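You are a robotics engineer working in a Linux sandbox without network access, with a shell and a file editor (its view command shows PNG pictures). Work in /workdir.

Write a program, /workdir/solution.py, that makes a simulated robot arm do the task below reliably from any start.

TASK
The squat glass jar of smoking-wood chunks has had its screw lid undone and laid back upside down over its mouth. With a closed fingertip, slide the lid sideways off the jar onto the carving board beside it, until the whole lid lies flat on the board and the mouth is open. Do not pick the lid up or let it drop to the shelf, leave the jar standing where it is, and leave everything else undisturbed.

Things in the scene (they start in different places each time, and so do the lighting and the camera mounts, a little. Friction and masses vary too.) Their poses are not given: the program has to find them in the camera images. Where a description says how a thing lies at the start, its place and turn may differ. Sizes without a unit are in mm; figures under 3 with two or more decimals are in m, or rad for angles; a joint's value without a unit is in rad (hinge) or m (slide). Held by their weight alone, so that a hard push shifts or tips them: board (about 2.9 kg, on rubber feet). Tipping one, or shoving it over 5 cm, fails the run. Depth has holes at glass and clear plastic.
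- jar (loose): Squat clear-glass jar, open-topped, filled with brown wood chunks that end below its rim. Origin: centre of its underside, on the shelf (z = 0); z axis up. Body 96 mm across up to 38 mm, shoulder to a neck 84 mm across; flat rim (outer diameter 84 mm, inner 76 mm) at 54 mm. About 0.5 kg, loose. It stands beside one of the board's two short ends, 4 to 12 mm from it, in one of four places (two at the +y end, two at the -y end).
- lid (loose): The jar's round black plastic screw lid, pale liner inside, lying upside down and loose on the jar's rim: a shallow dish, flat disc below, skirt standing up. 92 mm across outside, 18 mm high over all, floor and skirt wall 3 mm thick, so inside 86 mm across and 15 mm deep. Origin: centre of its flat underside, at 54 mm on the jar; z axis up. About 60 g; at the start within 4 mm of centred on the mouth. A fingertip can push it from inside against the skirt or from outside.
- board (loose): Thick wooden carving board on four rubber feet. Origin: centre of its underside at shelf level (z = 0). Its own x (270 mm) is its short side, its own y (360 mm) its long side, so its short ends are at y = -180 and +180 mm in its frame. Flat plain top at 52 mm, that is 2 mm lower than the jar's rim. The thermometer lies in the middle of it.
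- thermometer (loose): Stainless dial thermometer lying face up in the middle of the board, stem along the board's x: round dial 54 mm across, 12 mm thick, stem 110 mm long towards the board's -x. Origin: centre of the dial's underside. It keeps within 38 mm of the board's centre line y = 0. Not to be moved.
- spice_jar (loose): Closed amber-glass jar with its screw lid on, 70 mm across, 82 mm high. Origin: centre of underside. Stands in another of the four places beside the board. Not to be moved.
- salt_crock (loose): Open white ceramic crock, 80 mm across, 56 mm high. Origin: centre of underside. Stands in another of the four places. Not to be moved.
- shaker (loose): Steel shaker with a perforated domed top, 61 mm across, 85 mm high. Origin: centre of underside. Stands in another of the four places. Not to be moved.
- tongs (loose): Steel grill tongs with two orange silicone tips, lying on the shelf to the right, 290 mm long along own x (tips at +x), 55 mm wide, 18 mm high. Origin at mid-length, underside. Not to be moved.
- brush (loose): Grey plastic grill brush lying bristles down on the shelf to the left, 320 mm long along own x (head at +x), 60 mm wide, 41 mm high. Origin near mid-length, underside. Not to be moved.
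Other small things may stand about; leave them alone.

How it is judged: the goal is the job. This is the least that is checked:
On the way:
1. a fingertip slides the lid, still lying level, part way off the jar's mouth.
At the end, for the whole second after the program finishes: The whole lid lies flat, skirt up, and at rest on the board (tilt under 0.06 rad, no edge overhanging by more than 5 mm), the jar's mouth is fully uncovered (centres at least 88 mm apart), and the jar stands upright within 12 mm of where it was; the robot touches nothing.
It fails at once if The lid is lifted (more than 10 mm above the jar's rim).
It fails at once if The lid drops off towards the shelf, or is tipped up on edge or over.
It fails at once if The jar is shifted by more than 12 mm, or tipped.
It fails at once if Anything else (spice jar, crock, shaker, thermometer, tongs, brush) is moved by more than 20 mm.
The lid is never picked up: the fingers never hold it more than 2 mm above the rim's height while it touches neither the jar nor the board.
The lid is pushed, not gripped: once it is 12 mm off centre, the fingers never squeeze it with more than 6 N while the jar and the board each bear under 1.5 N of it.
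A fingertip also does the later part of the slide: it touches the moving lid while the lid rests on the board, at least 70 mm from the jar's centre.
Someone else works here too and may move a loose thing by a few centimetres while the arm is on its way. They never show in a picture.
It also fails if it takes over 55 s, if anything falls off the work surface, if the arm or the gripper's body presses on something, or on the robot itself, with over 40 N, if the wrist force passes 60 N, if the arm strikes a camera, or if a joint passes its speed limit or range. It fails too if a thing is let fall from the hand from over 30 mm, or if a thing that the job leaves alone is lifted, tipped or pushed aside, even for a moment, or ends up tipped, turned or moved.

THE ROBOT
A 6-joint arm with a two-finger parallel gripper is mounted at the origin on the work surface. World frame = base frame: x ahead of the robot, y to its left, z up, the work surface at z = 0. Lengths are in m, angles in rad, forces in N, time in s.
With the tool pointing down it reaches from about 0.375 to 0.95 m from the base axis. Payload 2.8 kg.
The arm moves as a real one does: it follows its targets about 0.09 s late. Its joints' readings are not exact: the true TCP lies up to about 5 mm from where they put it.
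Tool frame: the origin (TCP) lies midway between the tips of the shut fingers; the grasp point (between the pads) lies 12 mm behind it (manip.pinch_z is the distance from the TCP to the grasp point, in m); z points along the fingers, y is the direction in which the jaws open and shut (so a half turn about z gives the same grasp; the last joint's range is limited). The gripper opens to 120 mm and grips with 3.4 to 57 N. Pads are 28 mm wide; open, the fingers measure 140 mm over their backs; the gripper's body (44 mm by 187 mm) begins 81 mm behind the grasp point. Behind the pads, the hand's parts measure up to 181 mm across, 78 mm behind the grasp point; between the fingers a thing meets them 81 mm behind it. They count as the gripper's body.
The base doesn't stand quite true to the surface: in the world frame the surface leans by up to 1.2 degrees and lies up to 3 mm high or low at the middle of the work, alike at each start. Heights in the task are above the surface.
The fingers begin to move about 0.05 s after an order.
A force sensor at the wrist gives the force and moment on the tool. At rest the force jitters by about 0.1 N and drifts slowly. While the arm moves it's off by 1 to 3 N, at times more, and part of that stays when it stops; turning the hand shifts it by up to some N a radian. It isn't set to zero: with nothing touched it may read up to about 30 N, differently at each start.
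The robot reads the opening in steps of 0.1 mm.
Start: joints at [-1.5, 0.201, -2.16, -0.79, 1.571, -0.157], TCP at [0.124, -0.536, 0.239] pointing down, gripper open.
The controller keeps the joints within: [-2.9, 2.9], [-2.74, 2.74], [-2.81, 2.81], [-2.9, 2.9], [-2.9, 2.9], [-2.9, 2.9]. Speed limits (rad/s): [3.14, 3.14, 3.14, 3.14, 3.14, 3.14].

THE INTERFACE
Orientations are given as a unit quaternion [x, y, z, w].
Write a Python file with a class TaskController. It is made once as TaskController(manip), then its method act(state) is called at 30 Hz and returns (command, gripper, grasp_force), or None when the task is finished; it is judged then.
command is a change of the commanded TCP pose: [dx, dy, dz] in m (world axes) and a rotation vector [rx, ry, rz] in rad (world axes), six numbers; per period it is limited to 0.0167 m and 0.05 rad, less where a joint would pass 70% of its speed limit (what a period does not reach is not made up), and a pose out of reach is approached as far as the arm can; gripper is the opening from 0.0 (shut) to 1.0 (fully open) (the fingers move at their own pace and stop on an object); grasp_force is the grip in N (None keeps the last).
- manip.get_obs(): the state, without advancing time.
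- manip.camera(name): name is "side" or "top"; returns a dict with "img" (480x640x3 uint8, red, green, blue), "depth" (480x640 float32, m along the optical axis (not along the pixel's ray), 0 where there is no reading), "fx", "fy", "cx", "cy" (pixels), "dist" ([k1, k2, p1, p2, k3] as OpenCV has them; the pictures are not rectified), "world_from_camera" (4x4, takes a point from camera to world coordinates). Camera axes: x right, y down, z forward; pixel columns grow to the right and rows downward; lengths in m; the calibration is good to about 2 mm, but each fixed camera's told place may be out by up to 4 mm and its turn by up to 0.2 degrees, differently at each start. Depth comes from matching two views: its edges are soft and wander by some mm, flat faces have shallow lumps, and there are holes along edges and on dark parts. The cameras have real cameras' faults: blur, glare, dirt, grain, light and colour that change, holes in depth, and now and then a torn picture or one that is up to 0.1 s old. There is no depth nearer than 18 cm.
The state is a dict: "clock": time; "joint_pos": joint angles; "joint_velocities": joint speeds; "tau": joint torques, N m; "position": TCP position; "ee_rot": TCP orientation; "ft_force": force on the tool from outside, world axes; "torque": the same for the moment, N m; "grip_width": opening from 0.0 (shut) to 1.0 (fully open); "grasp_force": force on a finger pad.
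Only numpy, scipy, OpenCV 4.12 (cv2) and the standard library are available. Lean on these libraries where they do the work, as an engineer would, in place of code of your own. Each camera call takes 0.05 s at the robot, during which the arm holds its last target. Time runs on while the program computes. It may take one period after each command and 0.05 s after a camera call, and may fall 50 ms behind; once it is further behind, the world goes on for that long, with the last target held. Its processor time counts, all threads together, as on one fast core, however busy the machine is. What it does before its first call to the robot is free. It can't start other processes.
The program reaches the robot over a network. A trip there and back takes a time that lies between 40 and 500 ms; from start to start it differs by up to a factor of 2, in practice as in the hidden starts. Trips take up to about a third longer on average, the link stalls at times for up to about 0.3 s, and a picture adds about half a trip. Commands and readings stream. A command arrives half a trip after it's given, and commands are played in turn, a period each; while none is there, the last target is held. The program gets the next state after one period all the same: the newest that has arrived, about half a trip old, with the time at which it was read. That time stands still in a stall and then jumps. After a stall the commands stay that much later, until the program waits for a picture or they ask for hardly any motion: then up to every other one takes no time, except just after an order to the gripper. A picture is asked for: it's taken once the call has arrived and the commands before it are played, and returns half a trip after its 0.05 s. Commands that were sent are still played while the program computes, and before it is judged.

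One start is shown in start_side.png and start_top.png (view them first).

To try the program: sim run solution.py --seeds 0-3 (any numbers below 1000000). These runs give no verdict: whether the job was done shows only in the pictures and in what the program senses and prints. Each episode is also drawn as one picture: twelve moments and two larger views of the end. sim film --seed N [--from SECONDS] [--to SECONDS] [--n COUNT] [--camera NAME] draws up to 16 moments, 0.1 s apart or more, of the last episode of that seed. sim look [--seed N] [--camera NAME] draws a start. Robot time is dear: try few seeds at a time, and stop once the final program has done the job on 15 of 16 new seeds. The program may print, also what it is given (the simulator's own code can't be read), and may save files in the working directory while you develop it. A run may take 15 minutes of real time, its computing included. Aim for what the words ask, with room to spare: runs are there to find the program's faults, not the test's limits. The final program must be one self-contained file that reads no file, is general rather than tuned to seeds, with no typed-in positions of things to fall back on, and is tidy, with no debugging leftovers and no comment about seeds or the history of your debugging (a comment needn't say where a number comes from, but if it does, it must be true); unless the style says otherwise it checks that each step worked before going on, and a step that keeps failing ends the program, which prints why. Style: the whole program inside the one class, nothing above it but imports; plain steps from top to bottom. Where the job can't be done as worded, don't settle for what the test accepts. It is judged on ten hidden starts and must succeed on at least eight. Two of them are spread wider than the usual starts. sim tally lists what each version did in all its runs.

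View /workdir/start_side.png

View /workdir/start_top.png

```bash
cd /workdir; ls -la; sim --help; sim run --help; nproc; python3 -c "import numpy, scipy, cv2; print(numpy.__version__, scipy.__version__, cv2.__version__)"; python3 -c "import matplotlib"
```

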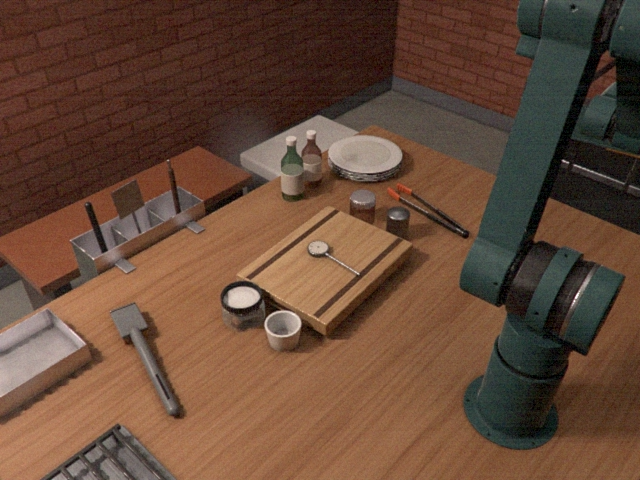

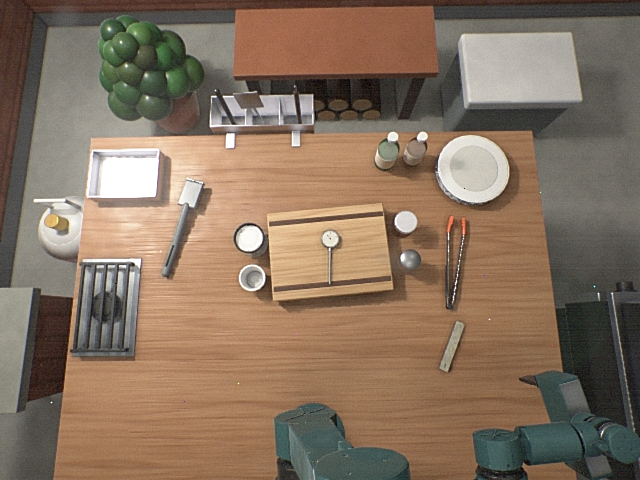

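```text
total 1032
drwxr-xr-x  3 agent agent   4096 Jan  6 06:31 .
drwxr-xr-x 23 root  root    4096 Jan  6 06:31 ..
drwxr-xr-x  2 agent agent   4096 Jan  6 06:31 pics
-rw-r--r--  1 agent agent 538847 Jan  1  1970 start_side.png
-rw-r--r--  1 agent agent 502358 Jan  1  1970 start_top.png
usage: sim [-h] {run,look,film,tally} ...

positional arguments:
  {run,look,film,tally}

options:
  -h, --help            show this help message and exit
usage: sim run [-h] [--seeds SEEDS] [--film] program

positional arguments:
  program

options:
  -h, --help     show this help message and exit
  --seeds SEEDS
  --film
4
2.3.5 1.16.1 4.12.0
Traceback (most recent call last):
  File "<string>", line 1, in <module>
    import matplotlib
ModuleNotFoundError: No module named 'matplotlib'
```

```bash
cd /workdir; sim look --help; sim film --help; mkdir -p data; cat > probe.py <<'E'
import numpy as np, pickle, time, os
class TaskController:
    def __init__(s, manip):
        s.m=manip
        print([a for a in dir(manip) if not a.startswith('_')], manip.pinch_z)
    def act(s, st):
        print(st)
        out=[]
        for i in range(4):
            for n in ('top','side'):
                out.append((n,s.m.camera(n)))
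                print(s.m.get_obs()['clock'])
        k=len(os.listdir('/workdir/data'))
        pickle.dump(out,open(f'/workdir/data/p{k}_{os.getpid()}.pkl','wb'))
        for n,c in out[:2]: print(n,{k:v for k,v in c.items() if k not in('img','depth')})
        return None
E
sim run probe.py --seeds 0-3; ls data pics
```

```text
usage: sim look [-h] [--seed SEED] [--camera CAMERA]

options:
  -h, --help       show this help message and exit
  --seed SEED
  --camera CAMERA
usage: sim film [-h] [--seed SEED] [--from START] [--to STOP] [--n N]
                [--camera CAMERA]

options:
  -h, --help       show this help message and exit
  --seed SEED
  --from START
  --to STOP
  --n N
  --camera CAMERA
seed 0: ran (3.43 s)
  peaks (forces smoothed over 0.04 s; joint_speed as a share of its limit): {'wrist_N': 0.04, 'joint_speed': 0.0}
  printed:
    ['MotionError', 'camera', 'get_obs', 'pinch_z'] 0.0115
    {'clock': 0.0, 'joint_pos': array([-1.50026979,  0.20076558, -2.16063422, -0.78564558,  1.57086352,
           -0.15741115]), 'joint_velocities': array([-0.00016898, -0.00061895,  0.0008292 , -0.00040398, -0.00133015,
           -0.00062844]), 'tau': array([-4.12001150e-01, -4.04941912e+01,  2.38812161e+01, -3.88106109e+00,
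           -1.37670412e-02,  5.64358198e-03]), 'position': array([ 0.12422238, -0.53453184,  0.23743758]), 'ee_rot': array([ 0.78293082, -0.62210384, -0.00165034, -0.00185005]), 'ft_force': array([ 2.92848732,  5.32122538, -8.89344758]), 'torque': array([ 0.18407683, -0.01379315,  0.05329993]), 'grasp_force': 0.0, 'grip_width': 1.0003331112591605}
    0.1917
    0.475
    0.7167
    1.0
    1.2583
    1.5083
    1.7917
    2.025
    top {'fx': 392.41, 'fy': 391.91, 'cx': 322.59, 'cy': 239.52, 'dist': array([-5.412e-02,  6.110e-02, -9.800e-04, -9.000e-05, -2.060e-02]), 'world_from_camera': array([[ 0.02373119, -0.97565767,  0.21801135,  0.2969843 ],
           [-0.99969785, -0.02176203,  0.01142935, -0.06434669],
           [-0.00640676, -0.21821671, -0.97587931,  1.2221074 ],
           [ 0.        ,  0.        ,  0.        ,  1.        ]])}
    side {'fx': 608.5333333333333, 'fy': 608.5333333333333, 'cx': 325.76666666666665, 'cy': 255.5, 'dist': array([-0.0007,  0.    ,  0.    ,  0.    ,  0.    ]), 'world_from_camera': array([[-0.72845073, -0.42746485,  0.53538149, -0.23995067],
           [-0.68472893,  0.47992388, -0.54847002,  0.76717534],
           [-0.0224907 , -0.76612458, -0.64229845,  1.01972229],
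           [ 0.        ,  0.        ,  0.        ,  1.        ]])}
seed 1: ran (2.81 s)
  peaks (forces smoothed over 0.04 s; joint_speed as a share of its limit): {'wrist_N': 0.04, 'joint_speed': 0.0}
  printed:
    ['MotionError', 'camera', 'get_obs', 'pinch_z'] 0.0115
    {'clock': 0.0, 'joint_pos': array([-1.50026479,  0.20077016, -2.16064119, -0.78565055,  1.57086493,
           -0.15739793]), 'joint_velocities': array([-7.61978905e-04, -2.00923849e-04,  9.55676218e-04, -8.27739814e-05,
            3.19980467e-04,  1.19793886e-04]), 'tau': array([-4.08959254e-01, -4.05125855e+01,  2.38881588e+01, -3.87897791e+00,
            1.73378359e-03,  1.30953951e-02]), 'position': array([ 0.1242252 , -0.53452847,  0.23743289]), 'ee_rot': array([ 0.78292826, -0.62210705, -0.00165205, -0.00185294]), 'ft_force': array([ 0.70751175, -5.29199955, -2.29920781]), 'torque': array([0.01985217, 0.00038342, 0.01945147]), 'grasp_force': 0.0, 'grip_width': 1.0003331112591605}
    0.1333
    0.325
    0.5333
    0.7167
    0.9083
    1.0917
    1.2667
    1.4667
    top {'fx': 392.41, 'fy': 391.91, 'cx': 322.59, 'cy': 239.52, 'dist': array([-5.412e-02,  6.110e-02, -9.800e-04, -9.000e-05, -2.060e-02]), 'world_from_camera': array([[-0.11590583, -0.96773008,  0.2237506 ,  0.29903502],
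           [-0.99318605,  0.11567081, -0.01420301, -0.04425487],
           [-0.01213674, -0.22387218, -0.97454294,  1.20581715],
           [ 0.        ,  0.        ,  0.        ,  1.        ]])}
    side {'fx': 608.5333333333333, 'fy': 608.5333333333333, 'cx': 325.76666666666665, 'cy': 255.5, 'dist': array([-0.0007,  0.    ,  0.    ,  0.    ,  0.    ]), 'world_from_camera': array([[-0.73817306, -0.42366211,  0.52498662, -0.22347097],
           [-0.67432347,  0.48611563, -0.55585921,  0.76486305],
           [-0.01970771, -0.76433109, -0.64452276,  1.01549834],
           [ 0.        ,  0.        ,  0.        ,  1.        ]])}
seed 2: ran (3.54 s)
  peaks (forces smoothed over 0.04 s; joint_speed as a share of its limit): {'wrist_N': 0.04, 'joint_speed': 0.0}
  printed:
    ['MotionError', 'camera', 'get_obs', 'pinch_z'] 0.0115
    {'clock': 0.0, 'joint_pos': array([-1.50025806,  0.20077034, -2.16063798, -0.78564604,  1.57085949,
           -0.15739392]), 'joint_velocities': array([-8.68915566e-04, -7.36320607e-04,  2.23326427e-03,  2.62313294e-04,
           -9.55308371e-05, -1.25898037e-03]), 'tau': array([-4.11950758e-01, -4.05249504e+01,  2.38806679e+01, -3.88134073e+00,
           -1.24942155e-02, -1.00718180e-02]), 'position': array([ 0.12422753, -0.53452824,  0.23743338]), 'ee_rot': array([ 0.7829291 , -0.62210598, -0.00165456, -0.00185163]), 'ft_force': array([-0.22170304, -1.83642551, -7.69043008]), 'torque': array([ 0.03131052, -0.11734691,  0.02839481]), 'grasp_force': 0.0, 'grip_width': 1.0003331112591605}
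    0.2583
    0.5333
    0.8083
    1.0833
    1.3583
    1.6167
    1.8917
    2.175
    top {'fx': 392.41, 'fy': 391.91, 'cx': 322.59, 'cy': 239.52, 'dist': array([-5.412e-02,  6.110e-02, -9.800e-04, -9.000e-05, -2.060e-02]), 'world_from_camera': array([[ 0.14197303, -0.9655802 ,  0.21794158,  0.29511605],
           [-0.98983506, -0.13662047,  0.03951457, -0.07194502],
           [-0.00837921, -0.22133622, -0.97516156,  1.20448834],
           [ 0.        ,  0.        ,  0.        ,  1.        ]])}
    side {'fx': 608.5333333333333, 'fy': 608.5333333333333, 'cx': 325.76666666666665, 'cy': 255.5, 'dist': array([-0.0007,  0.    ,  0.    ,  0.    ,  0.    ]), 'world_from_camera': array([[-0.71495387, -0.44355099,  0.54046598, -0.23912745],
           [-0.69916802,  0.45604238, -0.55062639,  0.77446068],
           [-0.00224451, -0.771549  , -0.63616593,  1.02316035],
           [ 0.        ,  0.        ,  0.        ,  1.        ]])}
seed 3: ran (3.07 s)
  peaks (forces smoothed over 0.04 s; joint_speed as a share of its limit): {'wrist_N': 0.04, 'joint_speed': 0.0}
  printed:
    ['MotionError', 'camera', 'get_obs', 'pinch_z'] 0.0115
    {'clock': 0.0, 'joint_pos': array([-1.50026291,  0.20076944, -2.16064297, -0.78564661,  1.57087166,
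           -0.15740057]), 'joint_velocities': array([-1.01013725e-03,  7.63667967e-05,  1.78179496e-03,  4.33012905e-04,
           -7.84537359e-04, -1.05760289e-03]), 'tau': array([-4.23691238e-01, -4.05457246e+01,  2.38775078e+01, -3.86560335e+00,
           -5.87482814e-03, -1.97900652e-03]), 'position': array([ 0.12422769, -0.53452635,  0.23743169]), 'ee_rot': array([ 0.78292965, -0.62210529, -0.00165126, -0.00185705]), 'ft_force': array([2.57826685, 0.13957898, 0.53365518]), 'torque': array([-0.00958991, -0.03205264,  0.02658326]), 'grasp_force': 0.0, 'grip_width': 1.0003331112591605}
    0.1583
    0.3833
    0.625
    0.825
    1.0417
    1.2583
    1.4833
    1.7083
    top {'fx': 392.41, 'fy': 391.91, 'cx': 322.59, 'cy': 239.52, 'dist': array([-5.412e-02,  6.110e-02, -9.800e-04, -9.000e-05, -2.060e-02]), 'world_from_camera': array([[ 0.01480301, -0.9837877 ,  0.17872501,  0.32380954],
           [-0.99977993, -0.01190577,  0.01727238, -0.0759335 ],
           [-0.01486449, -0.17894136, -0.98374745,  1.23816403],
           [ 0.        ,  0.        ,  0.        ,  1.        ]])}
    side {'fx': 608.5333333333333, 'fy': 608.5333333333333, 'cx': 325.76666666666665, 'cy': 255.5, 'dist': array([-0.0007,  0.    ,  0.    ,  0.    ,  0.    ]), 'world_from_camera': array([[-0.72322661, -0.44701493,  0.52642276, -0.222383  ],
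           [-0.69058781,  0.47432986, -0.54598504,  0.77584877],
           [-0.00563457, -0.75841205, -0.65175103,  1.01189723],
           [ 0.        ,  0.        ,  0.        ,  1.        ]])}
4 run
data:
p0_885.pkl
p1_881.pkl
p2_883.pkl
p3_884.pkl

pics:
```

```bash
cd /workdir; cat > viz.py <<'E'
import numpy as np, cv2, pickle, glob,sys
def cloud(c):
    h,w=c['depth'].shape
    K=np.array([[c['fx'],0,c['cx']],[0,c['fy'],c['cy']],[0,0,1]])
    uv=np.stack(np.meshgrid(np.arange(w),np.arange(h)),-1).reshape(-1,1,2).astype(np.float32)
    n=cv2.undistortPoints(uv,K,c['dist']).reshape(h,w,2)
    d=c['depth']
    P=np.dstack([n*d[...,None],d]); T=c['world_from_camera']
    W=P@T[:3,:3].T+T[:3,3]; W[d<=0]=np.nan
    return W
if __name__=='__main__':
  for f in sorted(glob.glob('data/p*.pkl')):
    o=pickle.load(open(f,'rb'))
    rows=[]
    for (n,c),(x0,y0) in zip(o[:2],((200,160),(200,170))):
        W=cloud(c)
        z=np.nan_to_num((W[...,2]+0.02)/0.12,nan=0)
        zc=cv2.applyColorMap((np.clip(z,0,1)*255).astype(np.uint8),cv2.COLORMAP_TURBO); zc[np.isnan(W[...,2])]=0
        rows.append(np.hstack([cv2.resize(a[y0:y0+190,x0:x0+260],None,fx=3,fy=3,interpolation=cv2.INTER_NEAREST if i else cv2.INTER_CUBIC) for i,a in enumerate((c['img'][...,::-1],zc))]))
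    cv2.imwrite('pics/v_'+f[5:7]+'.png',np.vstack(rows))
E
python3 viz.py; ls pics
```

View /workdir/pics/v_p0.png

View /workdir/pics/v_p1.png

View /workdir/pics/v_p2.png

View /workdir/pics/v_p3.png

```text
v_p0.png
v_p1.png
v_p2.png
v_p3.png
```

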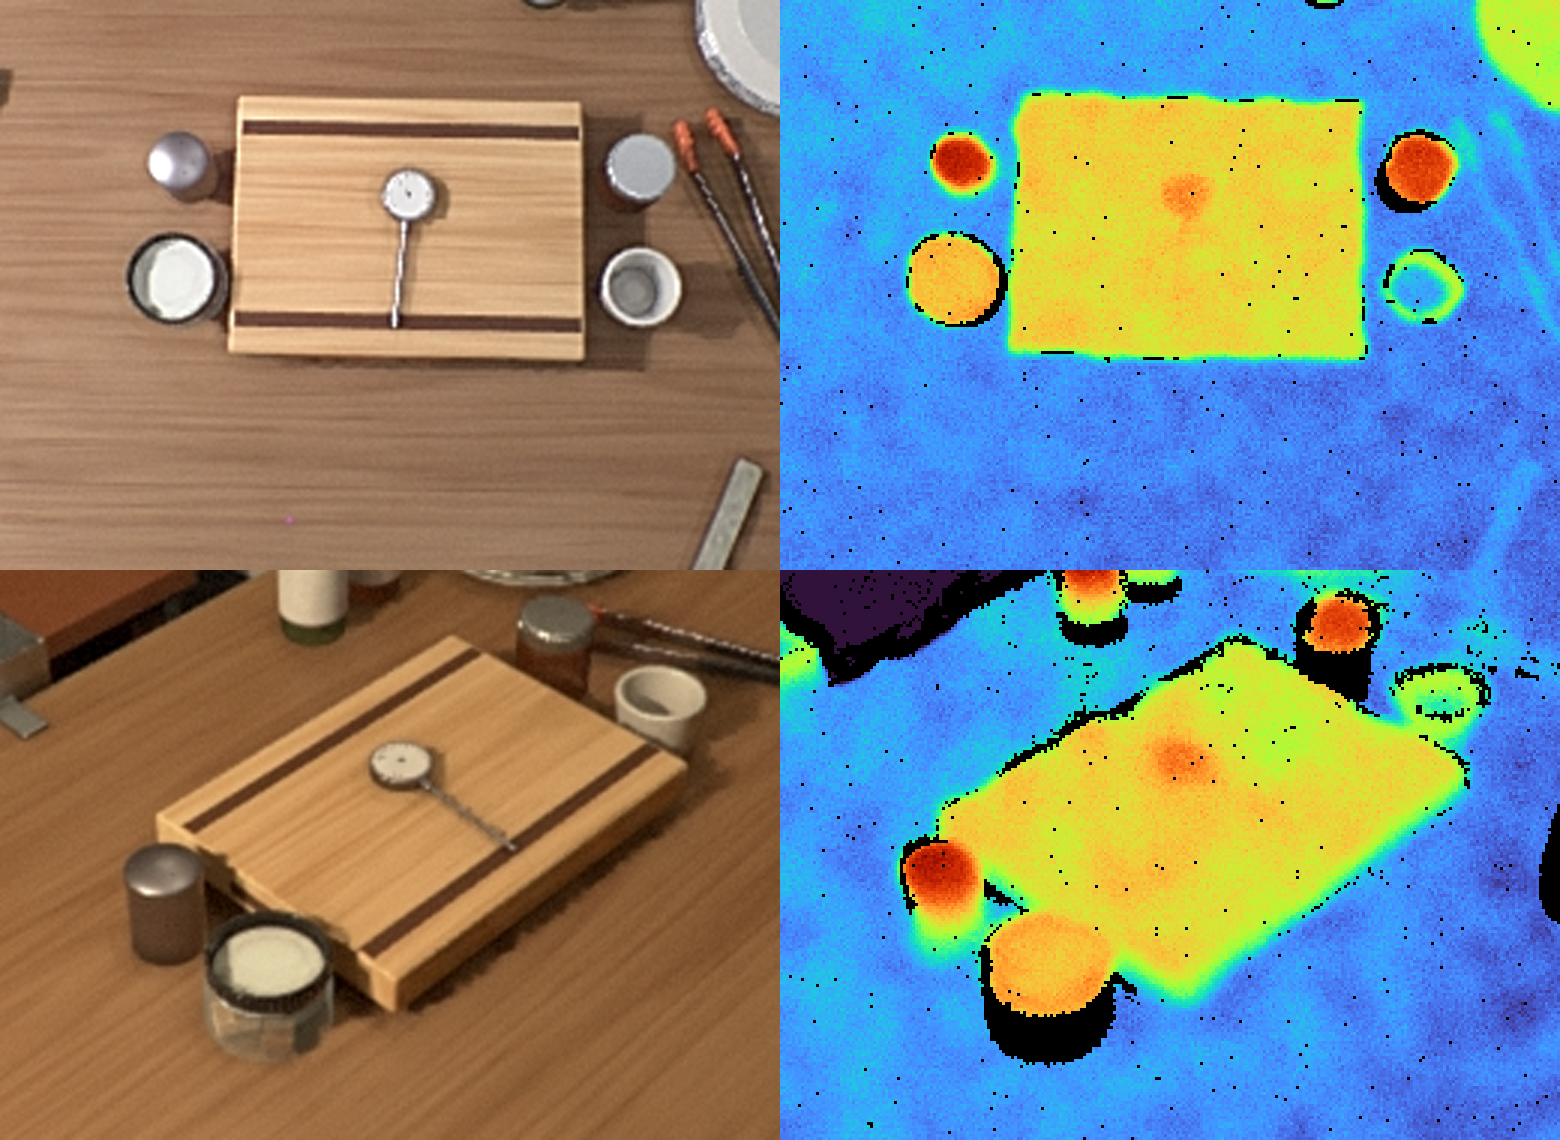

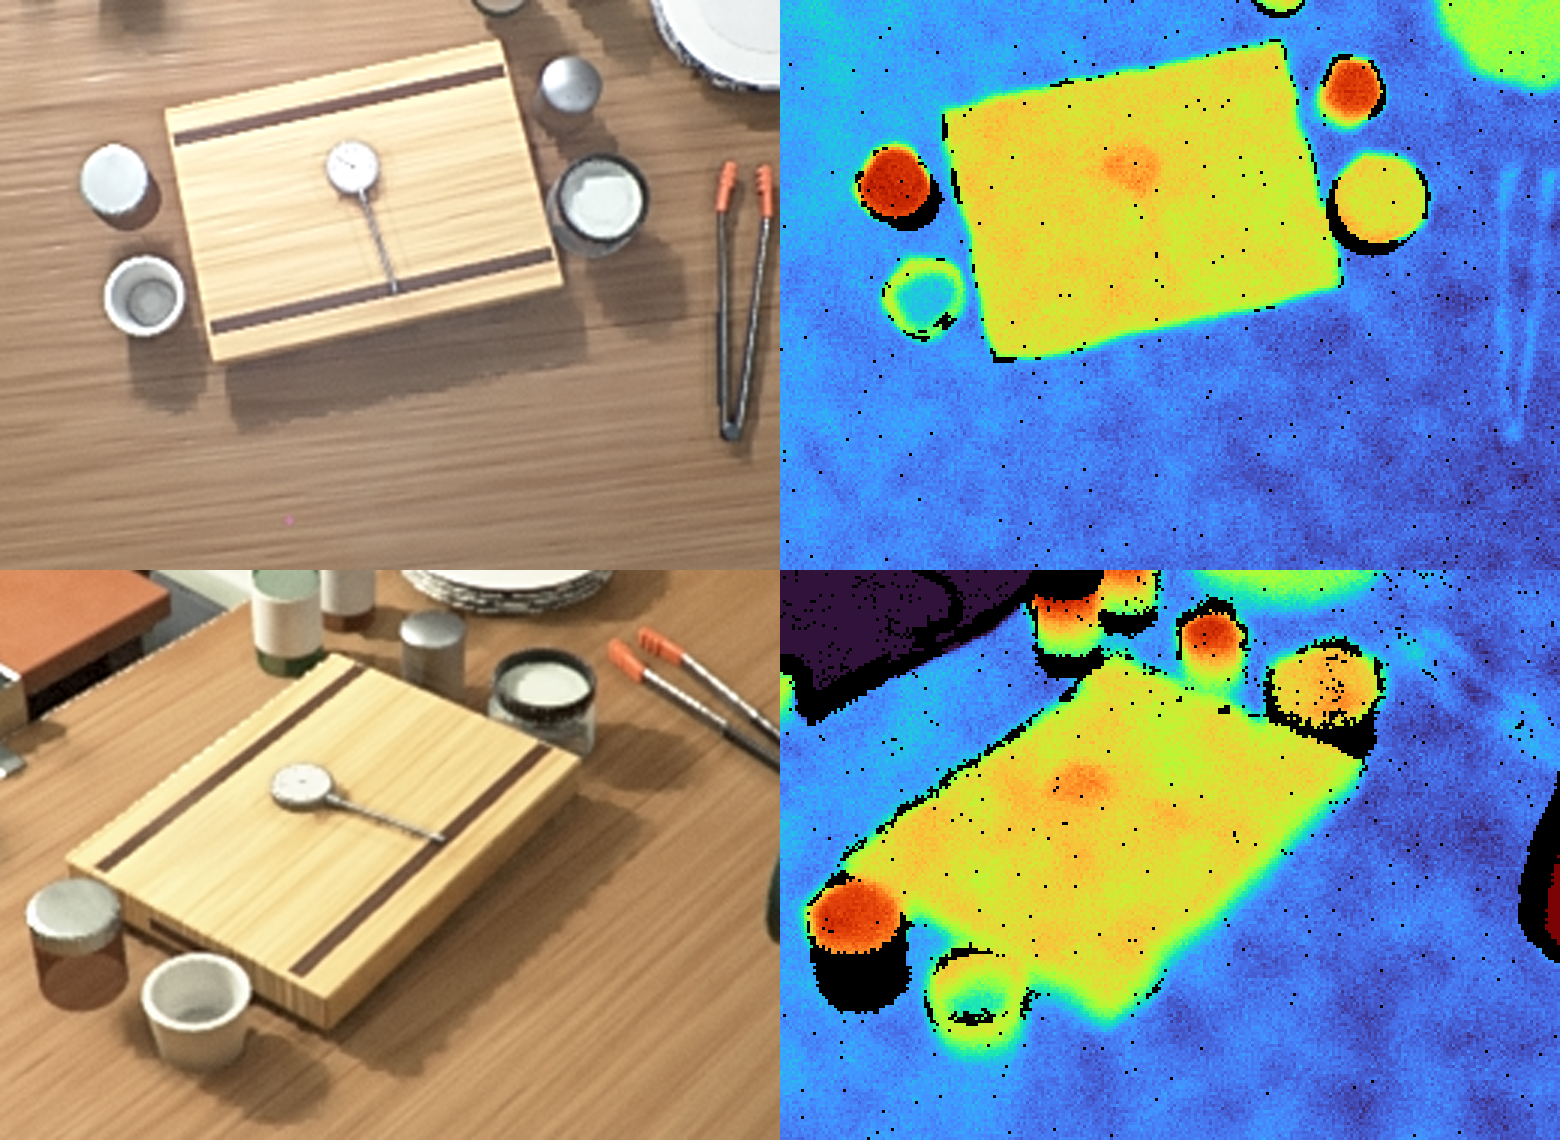

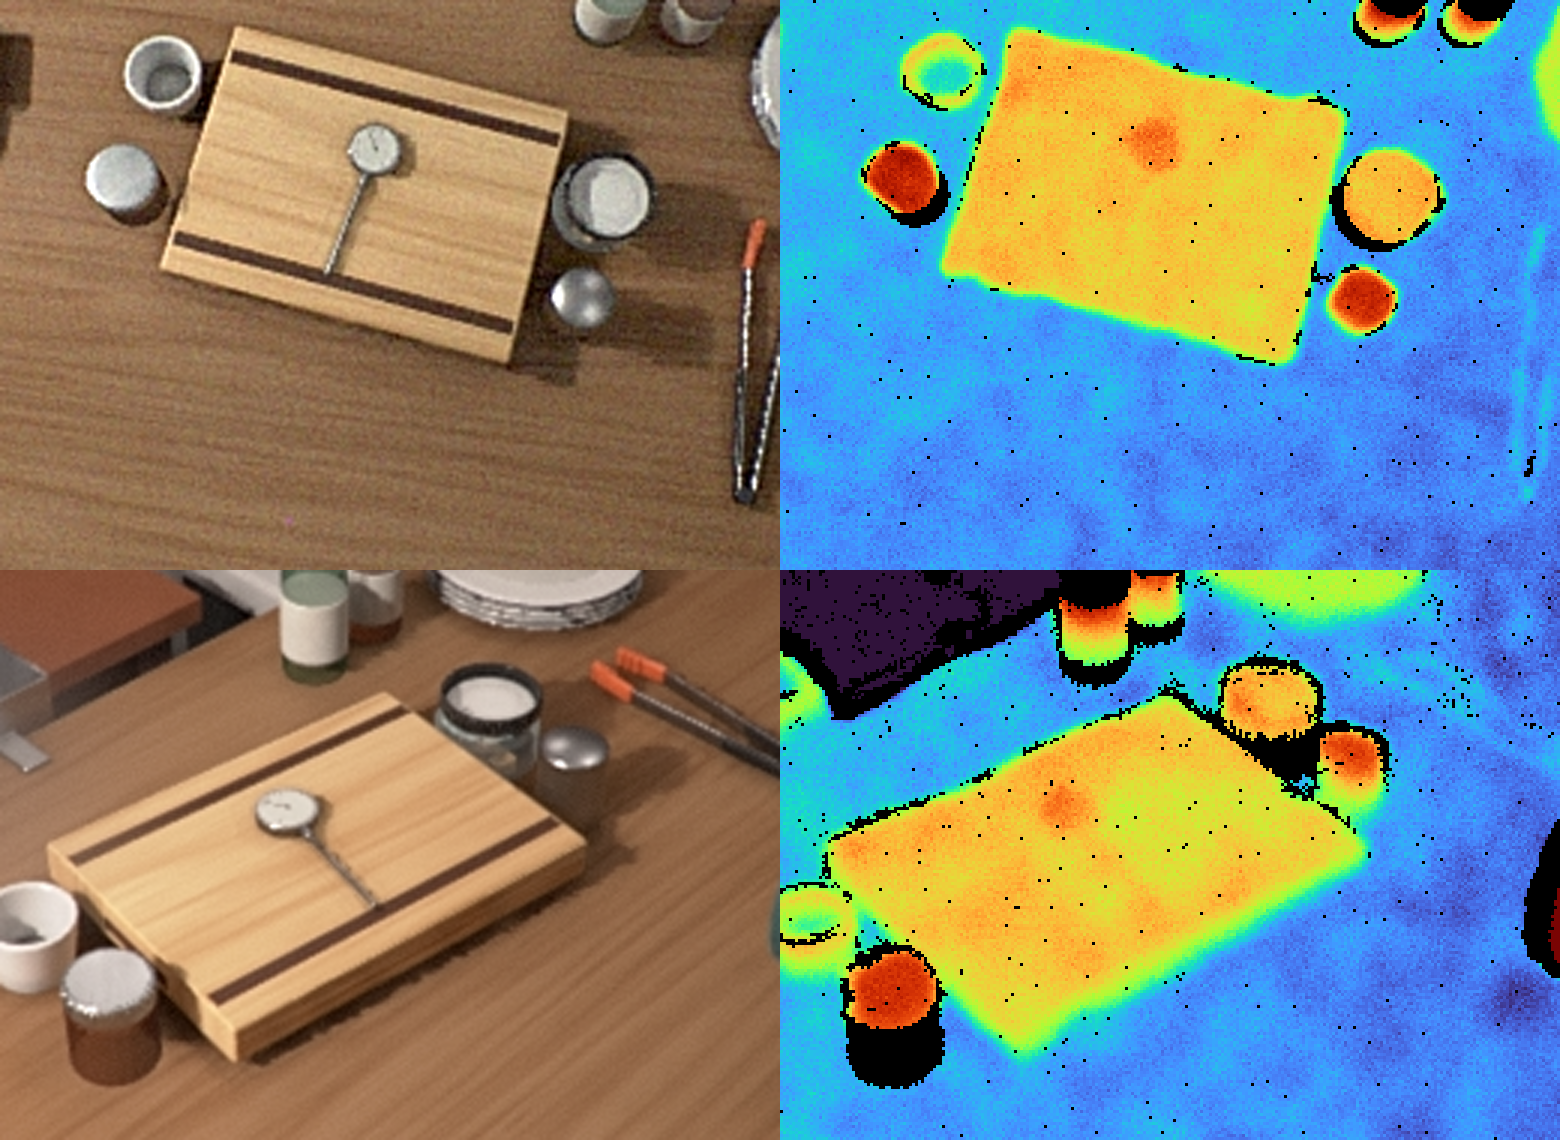

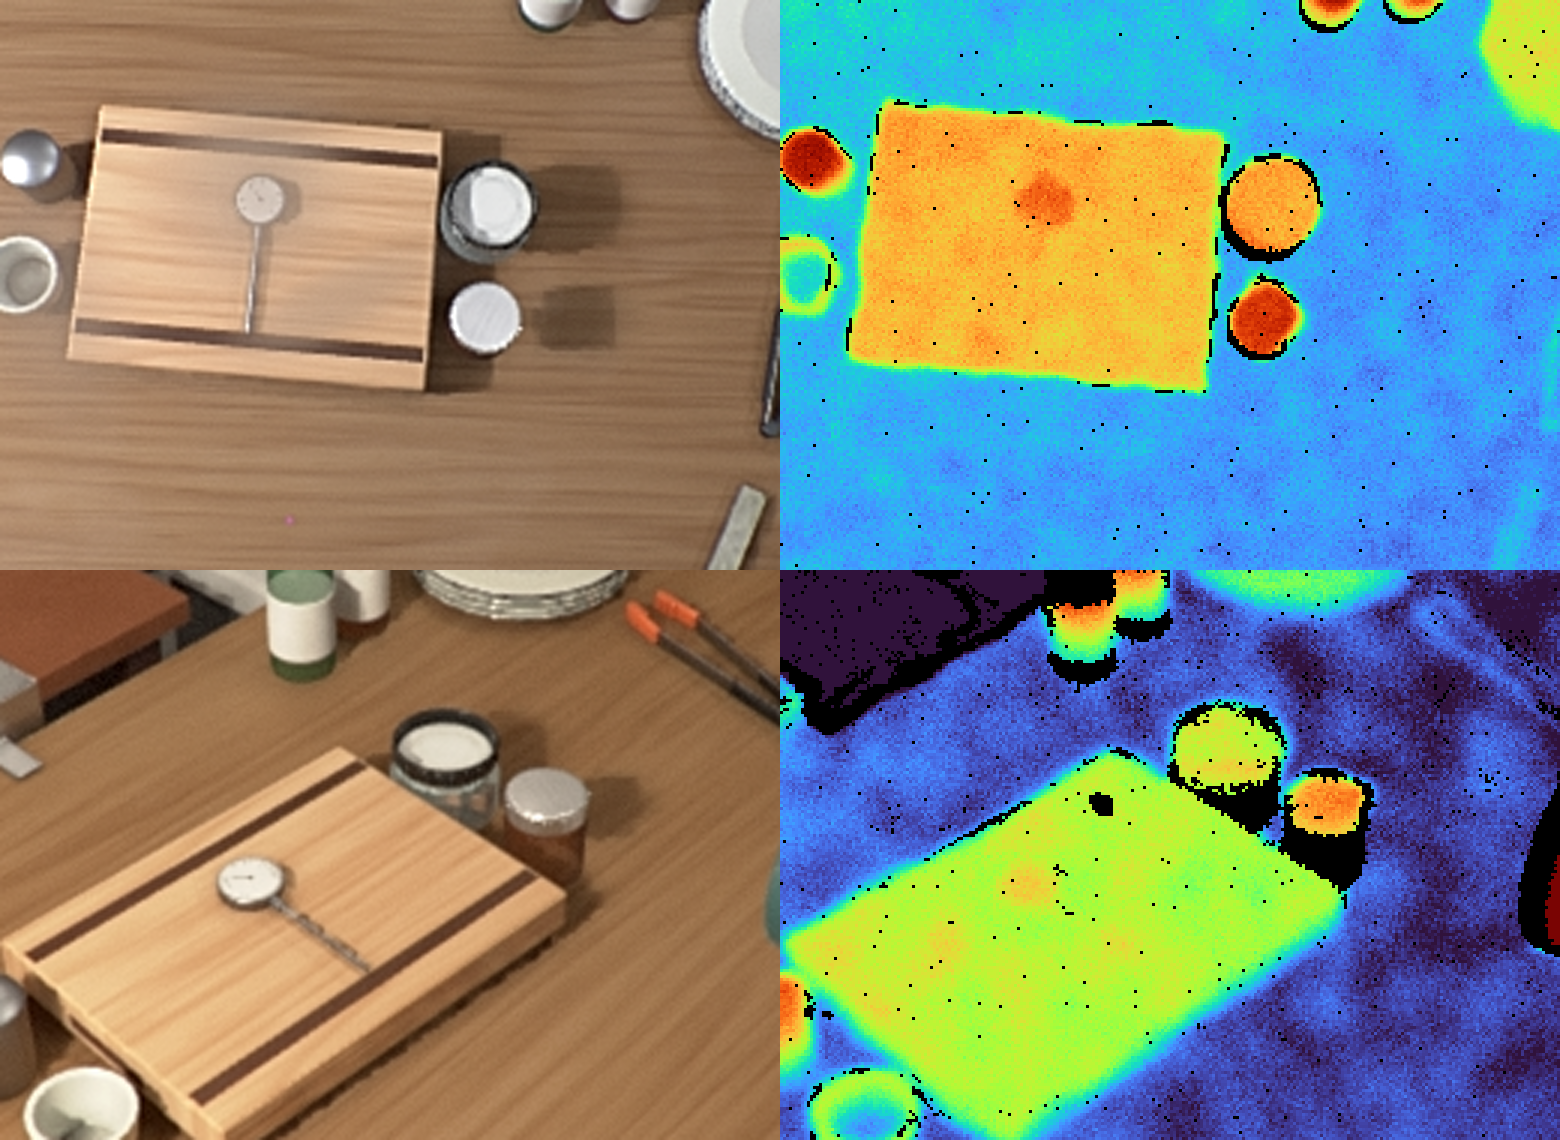

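```bash
cd /workdir; cat > pl.py <<'E'
from viz import *
for f in sorted(glob.glob('data/p*.pkl')):
    o=pickle.load(open(f,'rb'))
    for n,c in o[:4]:
        W=cloud(c)[::3,::3].reshape(-1,3)
        r=np.hypot(W[:,0],W[:,1])
        W=W[(r>.3)&(r<.9)&(W[:,0]>.2)&(abs(W[:,2])<.035)]
        A=np.c_[W[:,0]-.58,W[:,1],np.ones(len(W))]
        k=np.ones(len(W),bool)
        for t in(.02,.012,.008,.006,.006):
            p=np.linalg.lstsq(A[k],W[k,2],rcond=None)[0]; k=abs(A@p-W[:,2])<t
        print(f,n,(p*1000).round(1),k.mean().round(2),(A@p-W[:,2])[k].std().round(4))
o=pickle.load(open(sorted(glob.glob('data/p*.pkl'))[1],'rb'))
cv2.imwrite('pics/z.png',np.hstack([cv2.resize(o[0][1]['img'][200:255,372:427,::-1],None,fx=12,fy=12,interpolation=cv2.INTER_CUBIC),cv2.resize(o[1][1]['img'][185:240,353:408,::-1],None,fx=12,fy=12,interpolation=cv2.INTER_CUBIC)]))
E
python3 pl.py
```

View /workdir/pics/z.png

```text
data/p0_885.pkl top [12.2  7.6  3.4] 0.84 0.0027
data/p0_885.pkl side [13.   7.1  2.9] 0.8 0.0029
data/p0_885.pkl top [12.3  7.6  3.4] 0.84 0.0028
data/p0_885.pkl side [12.6  5.9  3.3] 0.81 0.0029
data/p1_881.pkl top [13.4 13.9  1.1] 0.85 0.0027
data/p1_881.pkl side [13.5 11.1  0.3] 0.81 0.0029
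data/p1_881.pkl top [14.2 13.7  1.3] 0.85 0.0027
data/p1_881.pkl side [12.8 10.1  0.6] 0.81 0.0028
data/p2_883.pkl top [13.8 11.5  5.9] 0.86 0.0027
data/p2_883.pkl side [17.4 11.1  5. ] 0.82 0.0029
data/p2_883.pkl top [13.6 11.4  6.1] 0.87 0.0027
data/p2_883.pkl side [18.4 10.5  5.1] 0.82 0.0028
data/p3_884.pkl top [10.3 10.1  8.7] 0.86 0.0027
data/p3_884.pkl side [10.5 12.  -8.4] 0.76 0.0029
data/p3_884.pkl top [10.1  9.6  8.8] 0.87 0.0028
data/p3_884.pkl side [ 9.6 12.9 -8.9] 0.76 0.0029
```

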